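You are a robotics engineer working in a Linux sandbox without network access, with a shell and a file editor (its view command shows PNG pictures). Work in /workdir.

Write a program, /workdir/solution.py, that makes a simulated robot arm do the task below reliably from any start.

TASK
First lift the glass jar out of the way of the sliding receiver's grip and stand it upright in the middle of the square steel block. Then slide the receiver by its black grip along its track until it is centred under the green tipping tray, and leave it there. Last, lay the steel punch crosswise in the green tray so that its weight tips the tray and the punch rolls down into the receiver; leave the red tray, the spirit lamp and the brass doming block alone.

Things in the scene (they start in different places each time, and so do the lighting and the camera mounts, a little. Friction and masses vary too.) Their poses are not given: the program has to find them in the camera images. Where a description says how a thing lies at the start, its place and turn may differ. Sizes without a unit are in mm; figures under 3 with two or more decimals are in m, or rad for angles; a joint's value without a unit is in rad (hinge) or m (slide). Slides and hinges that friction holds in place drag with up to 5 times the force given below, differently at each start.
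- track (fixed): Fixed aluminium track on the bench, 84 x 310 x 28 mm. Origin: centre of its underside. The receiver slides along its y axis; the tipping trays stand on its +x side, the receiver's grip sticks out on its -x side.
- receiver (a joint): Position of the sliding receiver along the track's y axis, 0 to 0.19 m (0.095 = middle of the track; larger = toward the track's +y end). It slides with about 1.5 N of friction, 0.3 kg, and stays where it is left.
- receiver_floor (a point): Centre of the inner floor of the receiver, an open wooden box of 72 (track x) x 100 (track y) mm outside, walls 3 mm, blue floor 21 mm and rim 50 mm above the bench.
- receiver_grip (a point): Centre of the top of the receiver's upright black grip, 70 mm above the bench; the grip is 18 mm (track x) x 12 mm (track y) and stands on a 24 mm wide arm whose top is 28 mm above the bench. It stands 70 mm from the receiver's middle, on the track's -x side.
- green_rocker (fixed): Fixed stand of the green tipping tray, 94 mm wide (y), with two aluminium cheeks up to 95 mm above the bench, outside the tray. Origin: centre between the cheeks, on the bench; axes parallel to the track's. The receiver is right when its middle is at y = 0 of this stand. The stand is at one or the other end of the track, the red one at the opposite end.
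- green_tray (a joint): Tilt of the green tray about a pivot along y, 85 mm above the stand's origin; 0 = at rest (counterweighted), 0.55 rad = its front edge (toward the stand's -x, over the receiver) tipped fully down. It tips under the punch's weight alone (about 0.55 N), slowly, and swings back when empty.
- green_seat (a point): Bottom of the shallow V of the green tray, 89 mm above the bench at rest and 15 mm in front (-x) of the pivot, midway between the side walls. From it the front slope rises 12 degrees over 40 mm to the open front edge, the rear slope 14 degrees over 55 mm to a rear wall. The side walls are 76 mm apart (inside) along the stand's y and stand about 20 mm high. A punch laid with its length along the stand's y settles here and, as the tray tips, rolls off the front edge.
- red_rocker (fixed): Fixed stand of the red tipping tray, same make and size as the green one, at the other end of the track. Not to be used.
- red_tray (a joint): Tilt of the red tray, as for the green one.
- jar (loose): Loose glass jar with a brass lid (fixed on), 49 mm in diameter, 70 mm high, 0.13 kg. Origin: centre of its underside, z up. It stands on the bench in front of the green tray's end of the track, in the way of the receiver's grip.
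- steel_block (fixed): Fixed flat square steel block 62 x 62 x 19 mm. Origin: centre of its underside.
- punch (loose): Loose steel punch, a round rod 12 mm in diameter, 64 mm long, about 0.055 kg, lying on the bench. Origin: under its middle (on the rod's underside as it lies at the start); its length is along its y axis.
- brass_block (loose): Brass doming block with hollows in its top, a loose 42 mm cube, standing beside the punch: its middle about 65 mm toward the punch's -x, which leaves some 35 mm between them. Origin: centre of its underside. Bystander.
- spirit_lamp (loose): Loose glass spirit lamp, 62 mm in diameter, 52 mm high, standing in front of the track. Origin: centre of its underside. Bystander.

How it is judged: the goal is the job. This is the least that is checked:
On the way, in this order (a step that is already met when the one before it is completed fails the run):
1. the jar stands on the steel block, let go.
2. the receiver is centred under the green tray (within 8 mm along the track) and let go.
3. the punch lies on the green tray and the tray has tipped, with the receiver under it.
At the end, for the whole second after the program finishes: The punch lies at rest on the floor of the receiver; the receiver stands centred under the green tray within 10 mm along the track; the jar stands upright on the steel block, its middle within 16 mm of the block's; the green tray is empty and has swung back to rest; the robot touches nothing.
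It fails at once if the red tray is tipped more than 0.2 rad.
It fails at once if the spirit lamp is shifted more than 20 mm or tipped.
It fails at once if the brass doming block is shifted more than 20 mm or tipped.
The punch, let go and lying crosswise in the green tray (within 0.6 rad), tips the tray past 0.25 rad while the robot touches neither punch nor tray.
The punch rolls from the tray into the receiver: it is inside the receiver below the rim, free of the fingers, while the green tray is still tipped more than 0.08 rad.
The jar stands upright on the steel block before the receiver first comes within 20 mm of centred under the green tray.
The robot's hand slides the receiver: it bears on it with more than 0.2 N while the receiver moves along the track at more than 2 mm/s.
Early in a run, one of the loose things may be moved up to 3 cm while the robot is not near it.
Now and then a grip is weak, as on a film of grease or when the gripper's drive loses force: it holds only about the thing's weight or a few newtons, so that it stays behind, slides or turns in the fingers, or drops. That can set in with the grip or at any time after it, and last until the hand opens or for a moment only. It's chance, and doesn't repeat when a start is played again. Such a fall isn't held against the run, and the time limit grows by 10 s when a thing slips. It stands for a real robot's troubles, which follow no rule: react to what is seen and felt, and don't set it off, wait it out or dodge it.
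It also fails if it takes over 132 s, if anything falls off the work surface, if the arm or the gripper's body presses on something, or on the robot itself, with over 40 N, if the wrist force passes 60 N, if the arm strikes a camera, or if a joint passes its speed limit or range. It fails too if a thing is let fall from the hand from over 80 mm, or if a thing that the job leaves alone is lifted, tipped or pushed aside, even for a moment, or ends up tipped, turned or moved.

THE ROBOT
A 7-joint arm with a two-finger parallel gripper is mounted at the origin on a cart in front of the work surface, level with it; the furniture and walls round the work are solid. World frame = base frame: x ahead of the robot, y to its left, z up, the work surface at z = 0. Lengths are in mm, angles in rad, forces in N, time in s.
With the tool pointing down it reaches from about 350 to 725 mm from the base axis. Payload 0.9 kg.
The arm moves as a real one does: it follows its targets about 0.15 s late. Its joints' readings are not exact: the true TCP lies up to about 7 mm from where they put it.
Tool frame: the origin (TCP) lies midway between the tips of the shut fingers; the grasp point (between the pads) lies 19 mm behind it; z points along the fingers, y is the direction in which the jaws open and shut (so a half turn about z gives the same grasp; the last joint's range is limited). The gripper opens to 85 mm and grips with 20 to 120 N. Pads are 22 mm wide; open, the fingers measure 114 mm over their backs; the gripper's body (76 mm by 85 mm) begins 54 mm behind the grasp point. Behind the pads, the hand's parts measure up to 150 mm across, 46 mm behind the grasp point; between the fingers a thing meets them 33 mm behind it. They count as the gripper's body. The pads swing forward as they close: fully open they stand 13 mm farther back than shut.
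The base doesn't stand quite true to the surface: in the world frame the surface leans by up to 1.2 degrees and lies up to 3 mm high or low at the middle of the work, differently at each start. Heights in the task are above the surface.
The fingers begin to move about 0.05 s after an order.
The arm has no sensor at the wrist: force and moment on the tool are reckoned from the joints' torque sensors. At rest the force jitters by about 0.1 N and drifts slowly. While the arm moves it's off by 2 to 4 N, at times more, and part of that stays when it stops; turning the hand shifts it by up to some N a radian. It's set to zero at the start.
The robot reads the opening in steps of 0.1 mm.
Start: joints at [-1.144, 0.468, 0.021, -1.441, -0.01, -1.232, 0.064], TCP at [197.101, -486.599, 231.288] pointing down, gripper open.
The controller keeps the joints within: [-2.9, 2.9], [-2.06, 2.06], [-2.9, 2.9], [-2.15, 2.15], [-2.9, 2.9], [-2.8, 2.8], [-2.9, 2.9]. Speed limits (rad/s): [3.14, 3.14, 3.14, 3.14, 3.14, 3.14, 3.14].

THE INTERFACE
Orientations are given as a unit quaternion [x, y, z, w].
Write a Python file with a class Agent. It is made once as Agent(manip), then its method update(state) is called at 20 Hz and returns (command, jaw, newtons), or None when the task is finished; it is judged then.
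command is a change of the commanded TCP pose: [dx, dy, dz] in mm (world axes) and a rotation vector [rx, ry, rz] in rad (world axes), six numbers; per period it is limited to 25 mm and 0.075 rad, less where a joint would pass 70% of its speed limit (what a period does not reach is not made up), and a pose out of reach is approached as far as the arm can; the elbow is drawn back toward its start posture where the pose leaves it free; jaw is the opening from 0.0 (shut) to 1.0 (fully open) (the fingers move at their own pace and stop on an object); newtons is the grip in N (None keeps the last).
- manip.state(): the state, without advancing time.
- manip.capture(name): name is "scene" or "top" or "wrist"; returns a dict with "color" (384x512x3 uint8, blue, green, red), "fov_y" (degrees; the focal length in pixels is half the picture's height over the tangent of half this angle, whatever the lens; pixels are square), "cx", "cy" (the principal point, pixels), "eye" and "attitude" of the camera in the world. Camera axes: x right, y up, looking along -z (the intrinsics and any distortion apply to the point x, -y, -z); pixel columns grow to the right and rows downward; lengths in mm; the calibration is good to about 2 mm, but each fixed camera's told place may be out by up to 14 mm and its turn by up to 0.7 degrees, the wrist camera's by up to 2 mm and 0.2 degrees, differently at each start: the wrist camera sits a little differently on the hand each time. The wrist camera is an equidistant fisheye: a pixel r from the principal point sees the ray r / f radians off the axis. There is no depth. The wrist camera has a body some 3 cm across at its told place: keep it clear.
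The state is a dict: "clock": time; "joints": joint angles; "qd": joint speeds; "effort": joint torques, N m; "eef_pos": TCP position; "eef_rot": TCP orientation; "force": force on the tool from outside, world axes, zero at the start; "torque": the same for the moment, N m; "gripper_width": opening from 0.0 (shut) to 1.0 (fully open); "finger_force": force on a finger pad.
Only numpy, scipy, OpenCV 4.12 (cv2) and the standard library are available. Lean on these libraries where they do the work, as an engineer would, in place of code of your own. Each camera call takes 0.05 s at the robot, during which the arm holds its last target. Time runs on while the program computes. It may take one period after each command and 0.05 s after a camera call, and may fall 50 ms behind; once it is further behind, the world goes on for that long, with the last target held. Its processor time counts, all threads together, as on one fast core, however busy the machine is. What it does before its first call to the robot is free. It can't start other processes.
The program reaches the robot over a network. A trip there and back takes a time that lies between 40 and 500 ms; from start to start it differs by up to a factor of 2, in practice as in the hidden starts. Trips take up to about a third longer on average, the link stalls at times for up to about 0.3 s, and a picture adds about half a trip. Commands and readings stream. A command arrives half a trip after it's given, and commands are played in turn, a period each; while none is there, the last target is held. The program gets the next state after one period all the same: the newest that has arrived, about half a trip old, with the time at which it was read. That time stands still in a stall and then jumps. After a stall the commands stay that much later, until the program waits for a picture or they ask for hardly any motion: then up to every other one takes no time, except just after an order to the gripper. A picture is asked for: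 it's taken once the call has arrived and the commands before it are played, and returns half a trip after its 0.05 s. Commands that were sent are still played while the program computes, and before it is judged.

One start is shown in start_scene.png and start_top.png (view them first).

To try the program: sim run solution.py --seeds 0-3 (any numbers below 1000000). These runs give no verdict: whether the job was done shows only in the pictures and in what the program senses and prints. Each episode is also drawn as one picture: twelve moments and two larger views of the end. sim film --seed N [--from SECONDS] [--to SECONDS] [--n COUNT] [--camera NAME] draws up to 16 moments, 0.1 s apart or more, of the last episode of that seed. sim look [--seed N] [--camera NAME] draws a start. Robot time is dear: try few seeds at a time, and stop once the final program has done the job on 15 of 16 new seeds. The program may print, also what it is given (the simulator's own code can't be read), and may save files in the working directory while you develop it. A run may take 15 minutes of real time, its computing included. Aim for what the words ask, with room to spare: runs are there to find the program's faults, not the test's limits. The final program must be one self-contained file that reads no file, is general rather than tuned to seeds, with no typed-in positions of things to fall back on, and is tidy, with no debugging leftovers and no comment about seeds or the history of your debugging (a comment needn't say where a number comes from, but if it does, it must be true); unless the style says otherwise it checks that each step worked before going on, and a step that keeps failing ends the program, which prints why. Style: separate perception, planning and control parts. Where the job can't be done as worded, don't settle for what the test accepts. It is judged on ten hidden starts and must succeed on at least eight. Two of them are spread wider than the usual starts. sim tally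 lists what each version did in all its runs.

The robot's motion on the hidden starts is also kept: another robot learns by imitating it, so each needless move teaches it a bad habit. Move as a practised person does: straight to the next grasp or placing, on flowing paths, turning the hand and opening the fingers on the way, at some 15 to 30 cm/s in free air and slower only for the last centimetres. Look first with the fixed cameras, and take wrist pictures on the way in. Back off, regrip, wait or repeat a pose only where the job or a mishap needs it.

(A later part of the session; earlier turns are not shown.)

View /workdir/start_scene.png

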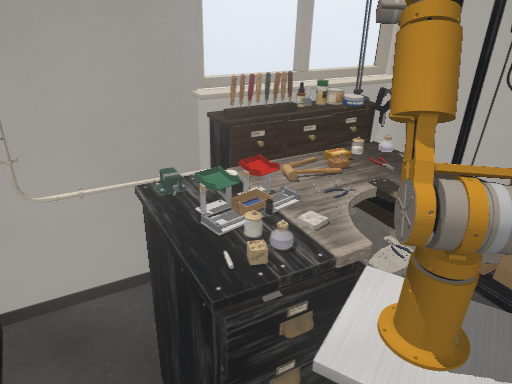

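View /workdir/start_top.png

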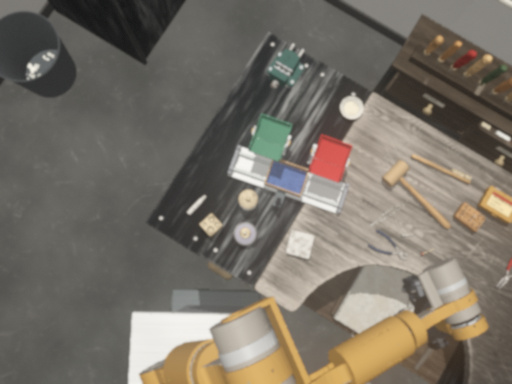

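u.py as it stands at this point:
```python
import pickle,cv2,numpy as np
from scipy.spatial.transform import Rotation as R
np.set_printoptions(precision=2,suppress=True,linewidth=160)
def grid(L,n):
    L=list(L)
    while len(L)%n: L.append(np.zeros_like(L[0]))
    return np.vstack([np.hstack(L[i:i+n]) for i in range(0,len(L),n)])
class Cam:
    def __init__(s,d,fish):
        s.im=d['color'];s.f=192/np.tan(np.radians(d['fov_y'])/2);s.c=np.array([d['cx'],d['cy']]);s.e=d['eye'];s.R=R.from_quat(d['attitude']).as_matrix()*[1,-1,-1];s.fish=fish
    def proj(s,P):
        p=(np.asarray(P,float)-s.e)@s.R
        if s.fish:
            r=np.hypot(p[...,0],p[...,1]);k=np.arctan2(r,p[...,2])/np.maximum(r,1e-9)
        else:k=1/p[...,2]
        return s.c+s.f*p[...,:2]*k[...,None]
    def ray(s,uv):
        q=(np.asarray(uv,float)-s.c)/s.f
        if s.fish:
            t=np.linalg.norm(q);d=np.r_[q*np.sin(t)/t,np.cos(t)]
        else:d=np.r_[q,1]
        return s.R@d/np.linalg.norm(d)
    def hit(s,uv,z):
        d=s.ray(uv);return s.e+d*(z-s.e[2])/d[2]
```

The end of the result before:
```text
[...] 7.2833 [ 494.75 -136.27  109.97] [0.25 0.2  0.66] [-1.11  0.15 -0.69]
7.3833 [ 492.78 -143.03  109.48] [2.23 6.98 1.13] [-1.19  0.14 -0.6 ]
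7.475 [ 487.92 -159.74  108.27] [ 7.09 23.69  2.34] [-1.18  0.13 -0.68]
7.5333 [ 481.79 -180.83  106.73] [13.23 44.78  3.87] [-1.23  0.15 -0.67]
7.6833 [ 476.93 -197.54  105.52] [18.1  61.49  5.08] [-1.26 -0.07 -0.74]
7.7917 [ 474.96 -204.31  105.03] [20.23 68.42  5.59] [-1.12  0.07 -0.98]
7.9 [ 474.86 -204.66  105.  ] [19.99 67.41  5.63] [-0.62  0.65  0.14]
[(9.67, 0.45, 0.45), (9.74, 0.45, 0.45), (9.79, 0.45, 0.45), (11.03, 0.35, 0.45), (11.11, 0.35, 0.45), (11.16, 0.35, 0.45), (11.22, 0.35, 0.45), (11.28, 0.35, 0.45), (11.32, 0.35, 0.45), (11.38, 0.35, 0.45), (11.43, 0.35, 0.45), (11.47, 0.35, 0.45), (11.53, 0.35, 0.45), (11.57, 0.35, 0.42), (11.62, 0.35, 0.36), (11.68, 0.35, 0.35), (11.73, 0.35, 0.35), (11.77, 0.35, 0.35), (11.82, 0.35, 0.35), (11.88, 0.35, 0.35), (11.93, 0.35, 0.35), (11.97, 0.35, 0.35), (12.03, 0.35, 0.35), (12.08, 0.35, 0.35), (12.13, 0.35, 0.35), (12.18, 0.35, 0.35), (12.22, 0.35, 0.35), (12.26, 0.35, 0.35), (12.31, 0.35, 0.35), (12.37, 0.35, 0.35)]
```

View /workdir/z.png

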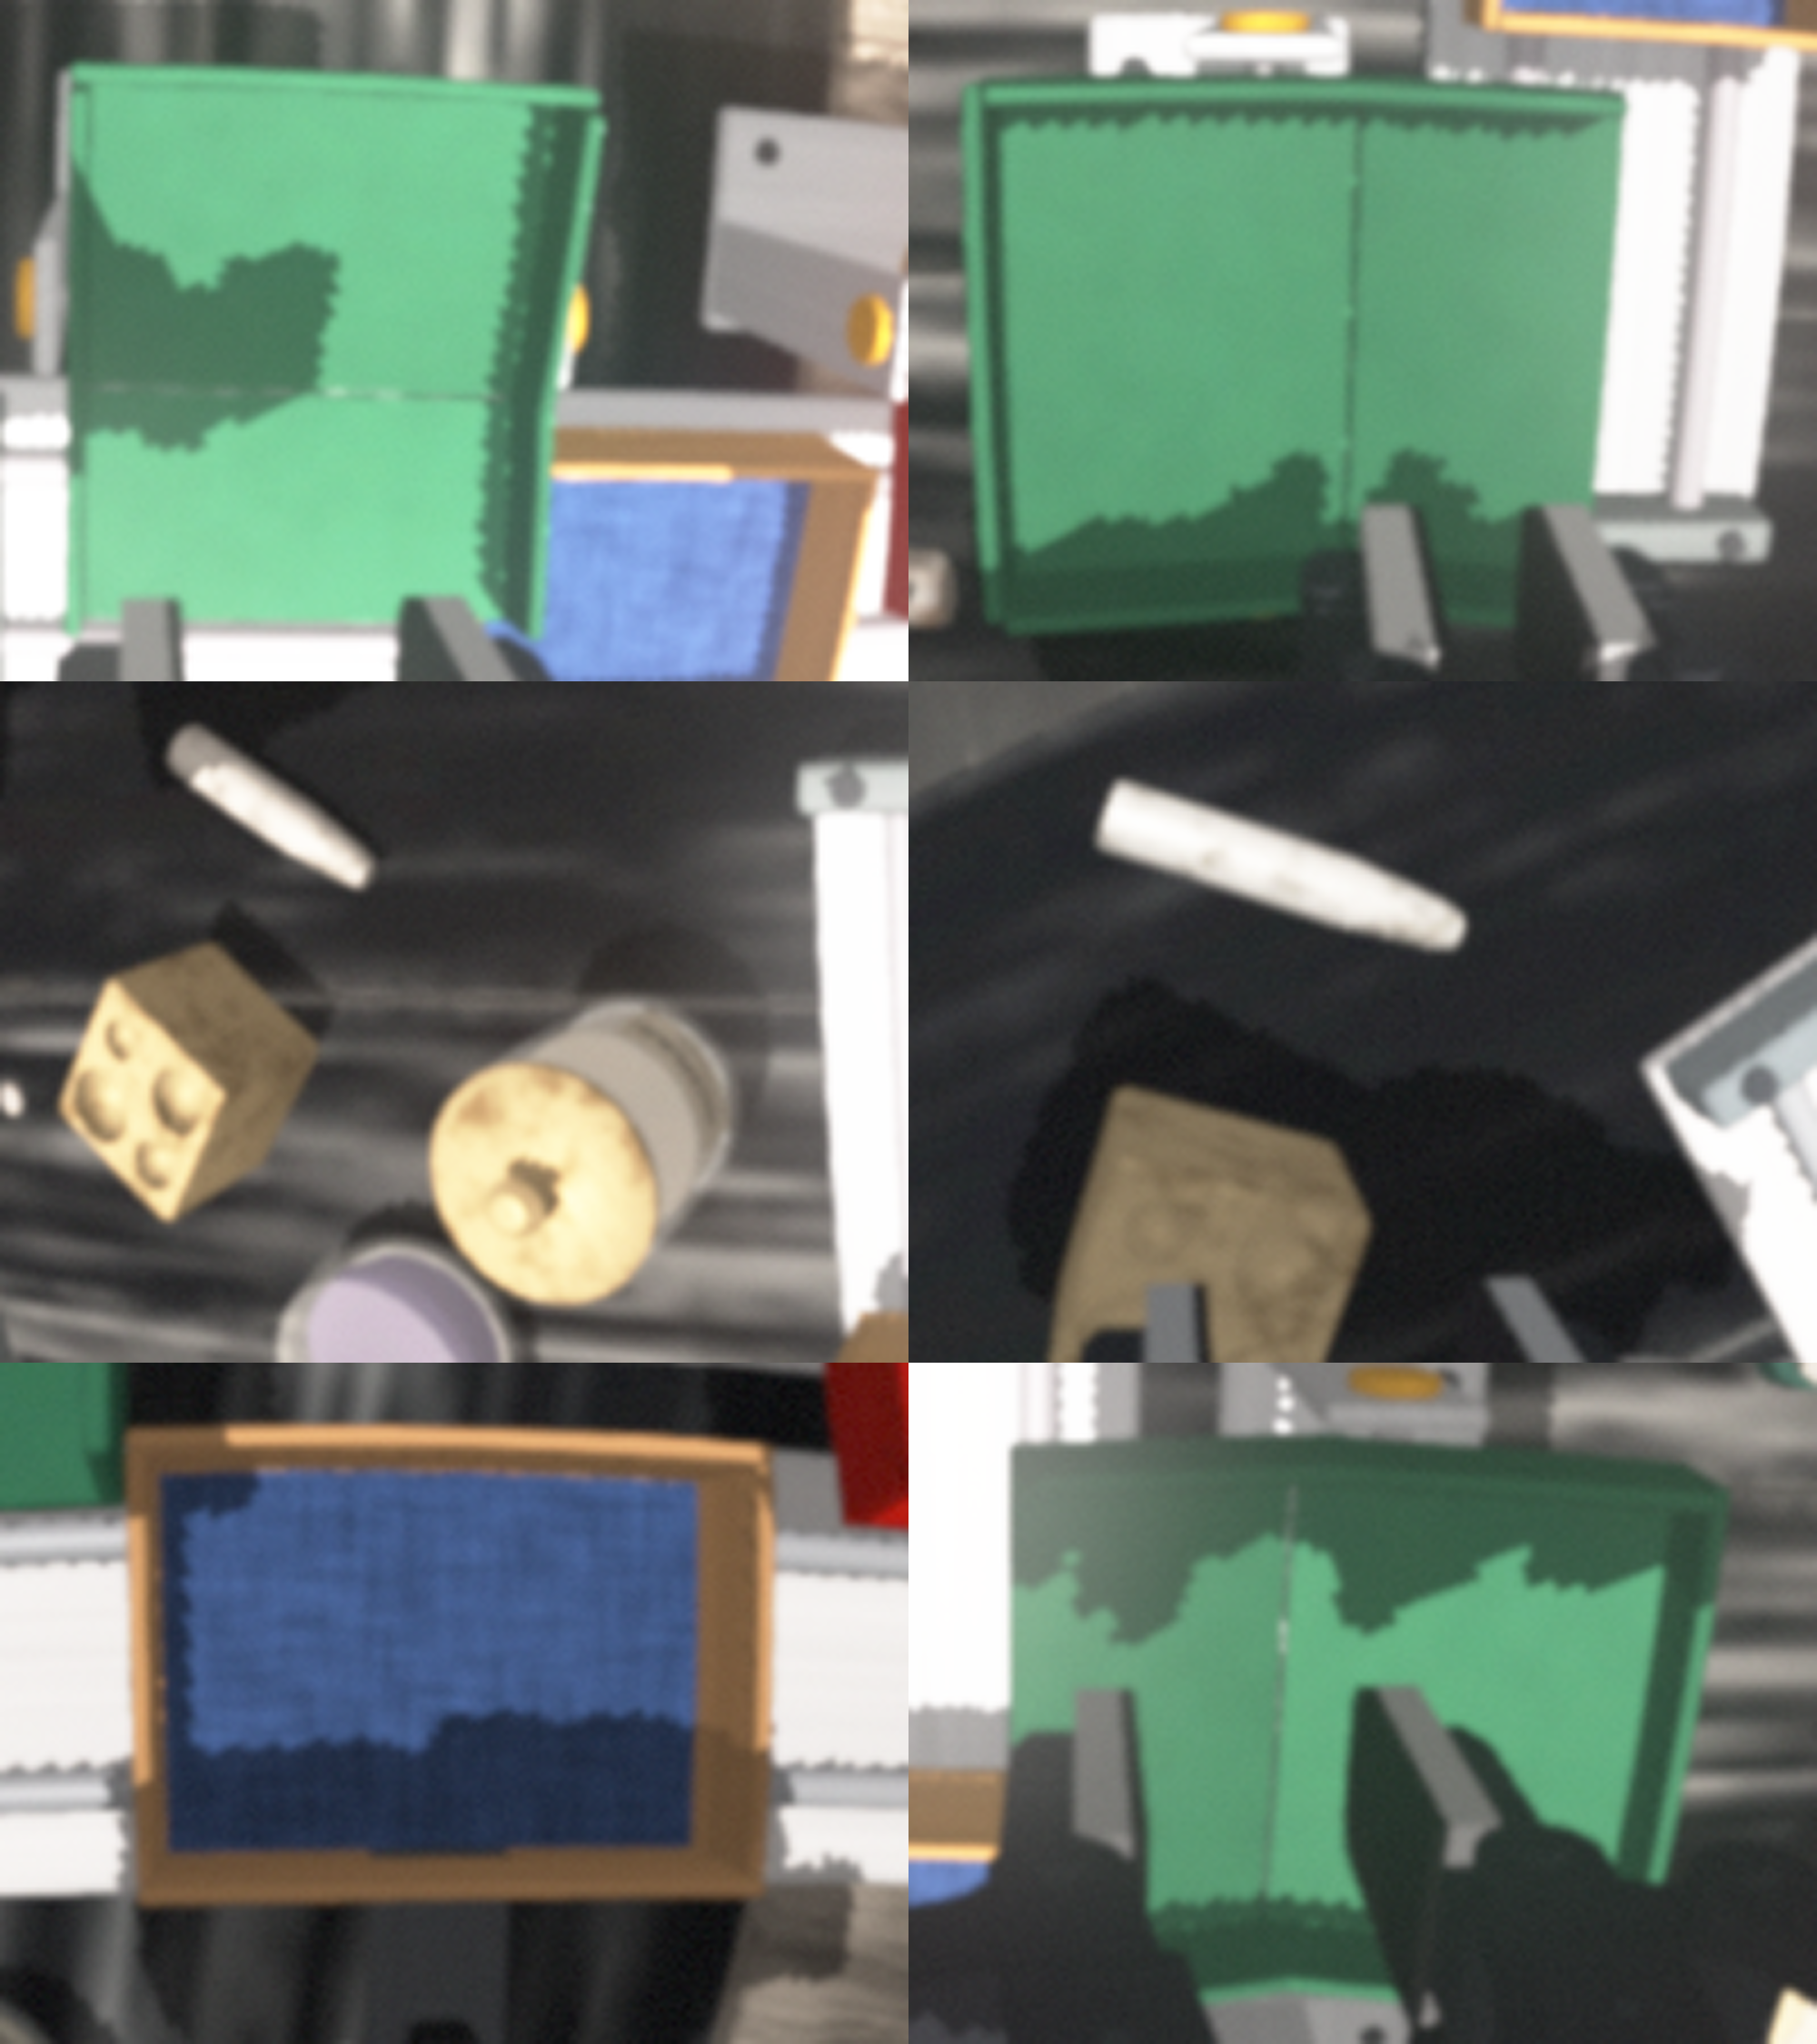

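```bash
cd /workdir; mkdir -p src; cat > src/a_core.py <<'E'
"""Stand the jar on the steel block, slide the receiver under the green tray, tip the punch into it.

Perception fits the outlines of known shapes to the pictures, planning picks grasps and
paths that keep clear of the other things, control streams those paths to the arm, and the
job at the end strings the steps together and checks each of them.

Lengths are in mm, angles in rad.  The pose of a thing is [x, y, z, yaw] of its origin.
"""
from dataclasses import dataclass, field
from itertools import product
from typing import Callable

import cv2
import numpy as np
from scipy.optimize import least_squares
from scipy.spatial.transform import Rotation, Slerp

cv2.setNumThreads(1)

UP = np.array([0.0, 0.0, 1.0])


def heading(yaw):
    return np.array([np.cos(yaw), np.sin(yaw), 0.0])


def yaw_matrix(yaw):
    c, s = np.cos(yaw), np.sin(yaw)
    return np.array([[c, -s, 0.0], [s, c, 0.0], [0.0, 0.0, 1.0]])


def to_world(pose, points):
    return np.asarray(points, float) @ yaw_matrix(pose[3]).T + pose[:3]


def to_local(pose, points):
    return (np.asarray(points, float) - pose[:3]) @ yaw_matrix(pose[3])


def nearest_turn(yaw, reference, period=np.pi):
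    """The angle that equals yaw modulo period and lies closest to reference."""
    return reference + (yaw - reference + period / 2) % period - period / 2


def flat_distance(a, b):
    return float(np.hypot(a[0] - b[0], a[1] - b[1]))


class Failure(Exception):
    """A step did not work; the message says why."""


E
cat > src/c_fit.py <<'E'
# ---------------------------------------------------------------------------------------
# Perception
# ---------------------------------------------------------------------------------------

class View:
    """One picture and the geometry of the camera that took it."""

    def __init__(self, shot, fisheye=False):
        self.image = shot["color"].astype(np.float32)
        self.focal = self.image.shape[0] / 2 / np.tan(np.radians(shot["fov_y"]) / 2)
        self.centre = np.array([shot["cx"], shot["cy"]])
        self.eye = np.asarray(shot["eye"], float)
        self.axes = Rotation.from_quat(shot["attitude"]).as_matrix() * [1, -1, -1]
        self.fisheye = fisheye
        self.clear = np.zeros(self.image.shape[:2], np.uint8)
        self.clear[4:-4, 4:-4] = 1

    def project(self, points):
        p = (np.asarray(points, float) - self.eye) @ self.axes
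        if self.fisheye:
            radius = np.maximum(np.hypot(p[..., 0], p[..., 1]), 1e-9)
            scale = np.arctan2(radius, p[..., 2]) / radius
        else:
            scale = 1 / np.maximum(p[..., 2], 1.0)
        return self.centre + self.focal * p[..., :2] * scale[..., None]

    def on_plane(self, pixel, z):
        """The point at height z that is seen at a pixel."""
        q = (np.asarray(pixel, float) - self.centre) / self.focal
        off_axis = np.linalg.norm(q)
        ray = np.r_[q * np.sinc(off_axis / np.pi), np.cos(off_axis)] if self.fisheye else np.r_[q, 1]
        ray = self.axes @ ray
        return self.eye + ray * (z - self.eye[2]) / ray[2]

    def colours(self, pixels):
        return cv2.remap(self.image, pixels.astype(np.float32), None, cv2.INTER_LINEAR,
                         borderMode=cv2.BORDER_REPLICATE)

    def shows(self, pixels):
        """Which of the pixels lie in the picture and are not hidden."""
        column, row = np.moveaxis(np.rint(pixels).astype(int), -1, 0)
        height, width = self.clear.shape
        return self.clear[np.clip(row, 0, height - 1), np.clip(column, 0, width - 1)] > 0

    def hide(self, corners):
        """Mark what lies behind a convex body as hidden."""
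        cv2.fillConvexPoly(self.clear, cv2.convexHull(self.project(corners).astype(np.int32)), 0)


def tint(colours, weights):
    """Weighted sum of the log colours; with weights that sum to zero it ignores shadows."""
    return np.log(colours + 12) @ np.asarray(weights, np.float32)


def silhouette(view, parts, spacing=2.5):
    """Points on the outline of a union of convex parts, and outward normals in the picture."""
    def flatten(points):
        p = (points - view.eye) @ view.axes
        return (view.focal * p[:, :2] / np.maximum(p[:, 2:], 1.0)).astype(np.float32)

    rings = [part[cv2.convexHull(flatten(part), returnPoints=False).ravel()] for part in parts]
    points, ahead, owner = [], [], []
    for index, ring in enumerate(rings):
        edges = np.roll(ring, -1, axis=0) - ring
        lengths = np.linalg.norm(edges, axis=1)
        ends = np.cumsum(lengths)
        along = np.arange(spacing / 2, ends[-1], spacing)
        k = np.searchsorted(ends, along)
        direction = edges[k] / lengths[k, None]
        points.append(ring[k] + direction * (along - ends[k] + lengths[k])[:, None])
        ahead.append(points[-1] + 0.1 * direction)
        owner.append(np.full(len(k), index))
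    points, ahead, owner = np.vstack(points), np.vstack(ahead), np.concatenate(owner)
    tangents = view.project(ahead) - view.project(points)
    normals = tangents[:, ::-1] * [1, -1] / (np.linalg.norm(tangents, axis=1)[:, None] + 1e-12)
    outside = flatten(points) + 0.5 * normals
    keep = np.ones(len(points), bool)
    for index, ring in enumerate(rings):
        corners = flatten(ring)
        edges = np.roll(corners, -1, axis=0) - corners
        offset = outside[:, None] - corners
        covered = (edges[:, 0] * offset[..., 1] >= edges[:, 1] * offset[..., 0]).all(axis=1)
        keep &= ~covered | (owner == index)
    return points[keep], normals[keep]


def find_edges(view, pixels, normals, shape, reach):
    """Offset along each normal at which the shape's colour ends, and whether it does."""
    step, half = 0.5, 6
    offsets = np.arange(-reach - 6, reach + 6 + step, step)
    profiles = view.colours(pixels[:, None] + normals[:, None] * offsets[:, None])
    values = tint(profiles, shape.weights)
    drops = values[:, 9:-15] - values[:, 15:-9]
    best = np.argmax(drops * (1 - 0.5 * (offsets[12:-12] / reach) ** 2), axis=1)
    rows = np.arange(len(pixels))
    found = drops[rows, best] > 0.5 * shape.contrast
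    index = best + 12.0
    # Blur mixes colours linearly, so the edge lies where the mix is half and half.
    for _ in range(2):
        middle = np.clip(np.rint(index).astype(int), half, len(offsets) - half - 1)
        window = profiles[rows[:, None], middle[:, None] + np.arange(-half, half + 1)]
        window = window - window[:, -1:]
        inside = window[:, :1]
        share = np.clip((window * inside).sum(2) / ((inside ** 2).sum(2) + 1e-6), 0, 1)
        index = middle - half - 0.5 + share.sum(axis=1)
    return offsets[0] + step * index, found


@dataclass
class Fit:
    pose: np.ndarray
    seen: float = 0.0       # share of the outline that is in view
    support: float = 0.0    # share of that which lies on an edge of the right colour

    def good(self, support=0.6, seen=0.4):
        return self.support >= support and self.seen >= seen


def fit_outline(view, shape, guess, slack=(30, 30, 8, 0.5), reaches=(8, 4, 3)):
    """Refine a pose so that the shape's outline lies on the picture's edges.

    slack says how far each coordinate is expected to lie from the guess.
    """
    guess = np.asarray(guess, float)
    fit = Fit(guess)
    for reach in reaches:
        points, normals = silhouette(view, [to_world(fit.pose, part) for part in shape.parts])
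        pixels = view.project(points)
        shown = view.shows(pixels)
        offsets, found = find_edges(view, pixels, normals, shape, reach)
        used = shown & found
        if used.sum() < 8:
            return Fit(guess, shown.mean())
        local, normals = to_local(fit.pose, points[used]), normals[used]
        edges = pixels[used] + normals * offsets[used, None]

        def misses(pose):
            return ((view.project(to_world(pose, local)) - edges) * normals).sum(axis=1)

        pose = least_squares(lambda p: np.r_[misses(p), (p - guess) / slack], fit.pose,
                             loss="cauchy", f_scale=reach / 6, x_scale=[1, 1, 3, 0.03],
                             ftol=1e-4, max_nfev=12).x
        fit = Fit(pose, shown.mean(), (np.abs(misses(pose)) < 1.2).sum() / shown.sum())
    return fit


E
cat > cal.py <<'E'
from u import *
exec(open('src/a_core.py').read());exec(open('src/c_fit.py').read())
from types import SimpleNamespace as NS
def box(x,y,z): return np.array(list(product(x,y,z)),float)
def ring(r,z,n=32):
    a=np.arange(n)*2*np.pi/n; return np.c_[r*np.cos(a),r*np.sin(a),np.full(n,z)]
def tray(w=41,t=3,h=20,lf=40,lr=55,hr=20,wr=3):
    P=[]
    for ang,xs in ((12,(-lf,0)),(-14,(0,lr))):
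        M=R.from_euler('y',ang,degrees=True).as_matrix()
        for ys,zs in (((-w,w),(-t,0)),((-w,-38),(-t,h)),((38,w),(-t,h))): P.append(box(xs,ys,zs)@M.T+[0,0,89])
    P.append(box((53.4,53.4+wr),(-w,w),(100,102.3+hr)))
    return NS(parts=P,weights=(0,1,-1),contrast=.2)
def recv(a=36,b=50): return NS(parts=[box((-a,a),(-b,b),(18,50))],weights=(-1,0,1),contrast=.2)
def floor(a=33,b=47): return NS(parts=[box((-a,a),(-b,b),(21,))],weights=(1,0,-1),contrast=.2)
def lid(r=24.5,t=4): return NS(parts=[np.vstack([ring(r,60),ring(r,60-t)])],weights=(-1,1,0),contrast=.1)
def cap(r=12,t=8): return NS(parts=[np.vstack([ring(r,52),ring(r,52-t)])],weights=(-1,1,0),contrast=.1)
def cube(a=21,h=42): return NS(parts=[box((-a,a),(-a,a),(0,h))],weights=(-1,1,0),contrast=.1)
def block(a=31): return NS(parts=[box((-a,a),(-a,a),(19,))],weights=(1,0,0),contrast=.15)
def punch(r=6,l=32,r2=4,yt=14):
    f=lambda r,y: ring(r,y,16)[:,[0,2,1]]+[0,0,6]
    return NS(parts=[np.vstack([f(r,-l),f(r,yt),f(r2,l)])],weights=(1,0,0),contrast=.3)
def draw(v,sh,pose,im,k=1):
    p,n=silhouette(v,[to_world(pose,q) for q in sh.parts])
    for u in v.project(p): cv2.circle(im,tuple(np.rint(u).astype(int).tolist()),0,(255,0,255),-1)
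def multi(V,mk,p0,pose,ims):
    p=np.array(p0,float);pose=np.array(pose,float)
    for reach in (8,4,3,3):
        rows=[];res=[]
        for v in V:
            sh=mk(*p);parts=[to_world(pose,q) for q in sh.parts]
            pts,n=silhouette(v,parts);px=v.project(pts);o,f=find_edges(v,px,n,sh,reach);ok=f&v.shows(px)
            J=[]
            from scipy.spatial import cKDTree
            for i in range(4+len(p)):
                x=np.r_[pose,p];e=.004 if i==3 else .2;x[i]+=e
                q,_=silhouette(v,[to_world(x[:4],q) for q in mk(*x[4:]).parts],.1);q=v.project(q)
                J.append(((q[cKDTree(q).query(px)[1]]-px)*n).sum(1)/e)
            rows.append(np.array(J).T[ok]);res.append(o[ok])
        J=np.vstack(rows);r=np.concatenate(res)
        d=least_squares(lambda d:np.r_[J@d-r,.3*d[4:]],np.zeros(J.shape[1]),loss='soft_l1',f_scale=.7).x
        pose+=d[:4];p+=d[4:]
    print(mk.__name__,'pose',pose,'dims',p,'med res',np.median(abs(J@d-r)).round(2))
    for v in V:
        f=fit_outline(v,mk(*p0),pose);print('     ',v.i,f.pose-pose,round(f.seen,2),round(f.support,2));draw(v,mk(*p0),f.pose,ims[v.i])
if __name__=='__main__':
  for name,init in (('263263',dict(tray=(10,(298,186),89),recv=(3,(334,103),50),lid=(2,(276,194),60),cube=(8,(32,198),42),block=(0,(328,194),19),punch=(8,(60,137),6),cap=(1,(260,218),52),yaw=-.49,py=2.6,cy=.2,by=.25)),
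                    ('307269',dict(tray=(10,(278,207),89),recv=(3,(299,127),50),lid=(2,(247,216),60),cube=(8,(55,86),42),block=(0,(248,183),19),punch=(5,(282,140),6),cap=(1,(247,224),52),yaw=-.35,py=-2.8+0,cy=.3,by=0.))):
    top,P,log=pickle.load(open(f'd/ex_{name}.pkl','rb'));V=[View(p[0],True) for p in P];ims=[p[0]['color'].copy() for p in P]
    for i,v in enumerate(V): v.clear[228:,170:420]=0;v.clear[260:]=0;v.i=i
    def g(k,yaw):
        i,px,z=init[k];return np.r_[V[i].on_plane(px,z)-[0,0,z],yaw]
    S=lambda *I:[V[i] for i in I]
    y=init['yaw']
    multi(S(2,3,4,7,8,9,10,11),tray,(41,3,20,40,55,20,3),g('tray',y),ims)
    multi(S(0,1,2,3,4,11),recv,(36,50),g('recv',y),ims)
    multi(S(0,1,2,7,8,9,11),lid,(24.5,4),g('lid',0),ims)
    multi(S(0,1,11),cap,(12,8),g('cap',0),ims)
    def by(k,mk,per):
        return max((fit_outline(V[init[k][0]],mk(),g(k,a)) for a in np.arange(0,per,.25)),key=lambda f:f.support).pose
    multi(S(0,1,7,8,9),cube,(21,42),by('cube',cube,1.57),ims)
    multi(S(0,1),block,(31,),by('block',block,1.57),ims)
    multi(S(0,1,7,8,9) if name[0]=='2' else S(1,2,3,4,5,6,7,8,9),punch,(6,32,4,14),by('punch',punch,6.28),ims)
    cv2.imwrite(f'w{name[0]}.png',grid(ims,4))
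E
python3 cal.py
```

```text
tray pose [ 627.73 -209.94   -3.22   -0.5 ] dims [40.2   1.96 18.71 41.91 55.73 15.12  1.07] med res 0.68
      2 [-0.99 -0.02 -0.99 -0.02] 0.35 0.93
      3 [-1.61  1.04 -2.49  0.  ] 0.41 0.85
      4 [-1.77  0.7  -3.13  0.01] 0.46 0.92
      7 [-1.45 -2.2  -6.63  0.01] 0.55 0.82
      8 [-1.62 -2.24 -6.42  0.01] 0.54 0.73
      9 [-0.41 -2.62 -9.18  0.01] 0.6 0.83
      10 [-1.84  0.8  -8.81 -0.  ] 0.69 0.71
      11 [-0.88  2.43 -4.07 -0.01] 0.65 0.81
recv pose [ 527.76 -264.32   -3.73   -0.51] dims [35.96 48.87] med res 0.51
      0 [ 1.1  -0.23 -3.07 -0.  ] 0.58 0.88
      1 [ 0.31 -0.29 -4.55 -0.  ] 0.72 0.83
      2 [-0.22 -2.02 -3.77  0.  ] 1.0 0.84
      3 [-1.16 -1.53  1.16 -0.  ] 1.0 0.77
      4 [-0.56 -1.84 -3.45  0.  ] 1.0 0.61
      11 [ 0.56 -0.09  1.59 -0.  ] 1.0 0.71
lid pose [ 495.87 -143.25   -3.96    0.1 ] dims [23.97  1.17] med res 0.58
      0 [ 2.95  5.93 -8.57  0.  ] 1.0 0.94
      1 [  0.24   3.37 -10.6    0.09] 1.0 0.89
      2 [ -2.9    1.32 -10.15  -0.11] 1.0 0.8
      7 [-3.72 -1.11 -7.08 -0.09] 1.0 0.78
      8 [-4.76 -1.3  -8.04 -0.13] 1.0 0.75
      9 [-3.57 -1.18 -8.69  0.03] 0.92 0.77
      11 [ -8.37  11.55 -20.28  -0.01] 1.0 0.8
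cap pose [ 404.12 -163.7     7.21   -0.16] dims [12.99 15.29] med res 0.33
      0 [  2.72 -17.45  30.74   0.08] 1.0 0.92
      1 [ 7.42 -4.12 17.25  0.01] 0.78 0.76
      11 [ 51.3  -24.58  57.44  -1.1 ] 1.0 0.92
cube pose [400.2  -79.32   0.17   0.37] dims [20.3  41.72] med res 0.26
      0 [-0.68  6.76 -7.82 -0.  ] 0.85 0.95
      1 [ -3.3    5.19 -11.13   0.03] 0.38 0.97
      7 [-5.12  0.77 -5.96 -0.02] 1.0 0.93
      8 [-5.31  0.85 -5.91 -0.02] 1.0 0.94
      9 [-4.83  0.74 -6.58 -0.02] 1.0 0.92
block pose [ 324.36 -306.44   -2.36    0.27] dims [30.5] med res 0.18
      0 [-1.53 -0.5  -4.4  -0.  ] 0.88 0.99
      1 [-2.19 -1.31 -3.54  0.  ] 0.8 0.97
punch pose [451.13 -38.42   1.29   3.65] dims [ 5.84 30.75  3.51  9.05] med res 0.17
      0 [  1.54  14.96 -15.38   0.  ] 1.0 1.0
      1 [ -1.85   7.26 -11.91   0.  ] 1.0 0.98
      7 [ -7.54   3.39 -11.62  -0.  ] 1.0 1.0
      8 [ -8.02   3.75 -11.79  -0.  ] 1.0 1.0
      9 [ -7.38   3.45 -13.22   0.01] 1.0 1.0
tray pose [ 608.57 -172.73   -5.46   -0.34] dims [39.85 -2.42 23.16 42.39 56.11 18.98  1.21] med res 0.69
      2 [-1.36  0.31  0.92 -0.01] 0.45 0.93
      3 [-1.71  1.31  0.94 -0.01] 0.53 0.74
      4 [-2.09  0.55 -0.31 -0.  ] 0.55 0.92
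      7 [-1.73 -1.87 -2.17  0.01] 0.61 0.9
      8 [-1.81 -1.73 -1.52  0.01] 0.59 0.95
      9 [-1.57 -2.17 -4.01 -0.01] 0.65 0.84
      10 [-2.53  0.62 -3.72  0.01] 0.63 0.87
      11 [-0.77  2.6   0.67 -0.01] 0.6 0.96
recv pose [ 521.77 -232.93   -3.01   -0.34] dims [36.2  49.16] med res 0.38
      0 [ 1.02  0.96 -2.61 -0.01] 0.69 0.79
      1 [ 0.08  0.   -0.23 -0.  ] 1.0 0.8
      2 [-0.03 -1.21 -2.88  0.01] 1.0 0.66
      3 [-0.02 -0.18  0.62  0.  ] 1.0 0.82
      4 [-0.43 -0.68  0.35  0.  ] 1.0 0.66
      11 [ 0.26  0.18 -0.33 -0.  ] 1.0 0.67
lid pose [ 472.63 -120.29   -0.48    0.11] dims [23.7 -0.3] med res 0.64
      0 [  3.11  15.51 -15.39   0.02] 1.0 0.75
      1 [-1.15  3.1  -6.79 -0.02] 1.0 0.8
      2 [-3.07  1.55 -5.03  0.08] 0.62 0.85
      7 [ -9.33  -1.42 -13.69  -0.  ] 1.0 0.95
      8 [ -9.66  -1.47 -12.89  -0.01] 1.0 0.97
      9 [ -6.72  -1.41 -12.94   0.05] 1.0 0.86
      11 [-3.95  6.02 -9.93  0.13] 1.0 0.89
cap pose [ 390.98 -166.05   10.03   -0.55] dims [13.18 14.34] med res 0.57
      0 [  5.39 -20.54  33.45   0.02] 1.0 0.84
      1 [ 9.31 -5.02 22.17 -0.42] 0.65 0.92
      11 [ 68.54 -26.36  72.72  -0.09] 1.0 0.95
cube pose [464.35 -16.37   5.59   0.35] dims [20.28 41.45] med res 0.43
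      0 [ 1.12 10.05 -6.84 -0.  ] 0.62 1.0
      1 [-1.    6.46 -7.33 -0.01] 1.0 0.98
      7 [-3.64  2.03 -7.19  0.01] 1.0 1.0
      8 [-3.6   2.1  -6.93  0.01] 1.0 1.0
      9 [-2.97  1.85 -7.59  0.01] 1.0 1.0
block pose [ 370.15 -266.23   -5.1     0.01] dims [31.76] med res 0.49
      0 [ 0.8  -0.4   4.19 -0.  ] 1.0 0.94
      1 [ 6.17  3.22 14.16 -0.02] 0.92 0.7
punch pose [524.42  10.07   5.5    3.45] dims [ 5.87 31.12  3.53  9.47] med res 0.35
      1 [  2.26  12.39 -13.37  -0.01] 1.0 1.0
      2 [-0.9   7.26 -9.96 -0.  ] 1.0 1.0
      3 [ -0.74  11.87 -11.34  -0.  ] 1.0 1.0
      4 [ -1.76   7.44 -10.04   0.  ] 1.0 1.0
      5 [-0.85 -1.   -8.05  0.  ] 1.0 0.98
      6 [ 0.35 -1.64 -4.15 -0.  ] 1.0 1.0
      7 [-1.17  1.75 -4.94  0.01] 1.0 1.0
      8 [-1.57  2.4  -6.18  0.01] 1.0 1.0
      9 [-0.96  1.92 -5.93  0.  ] 1.0 1.0
```

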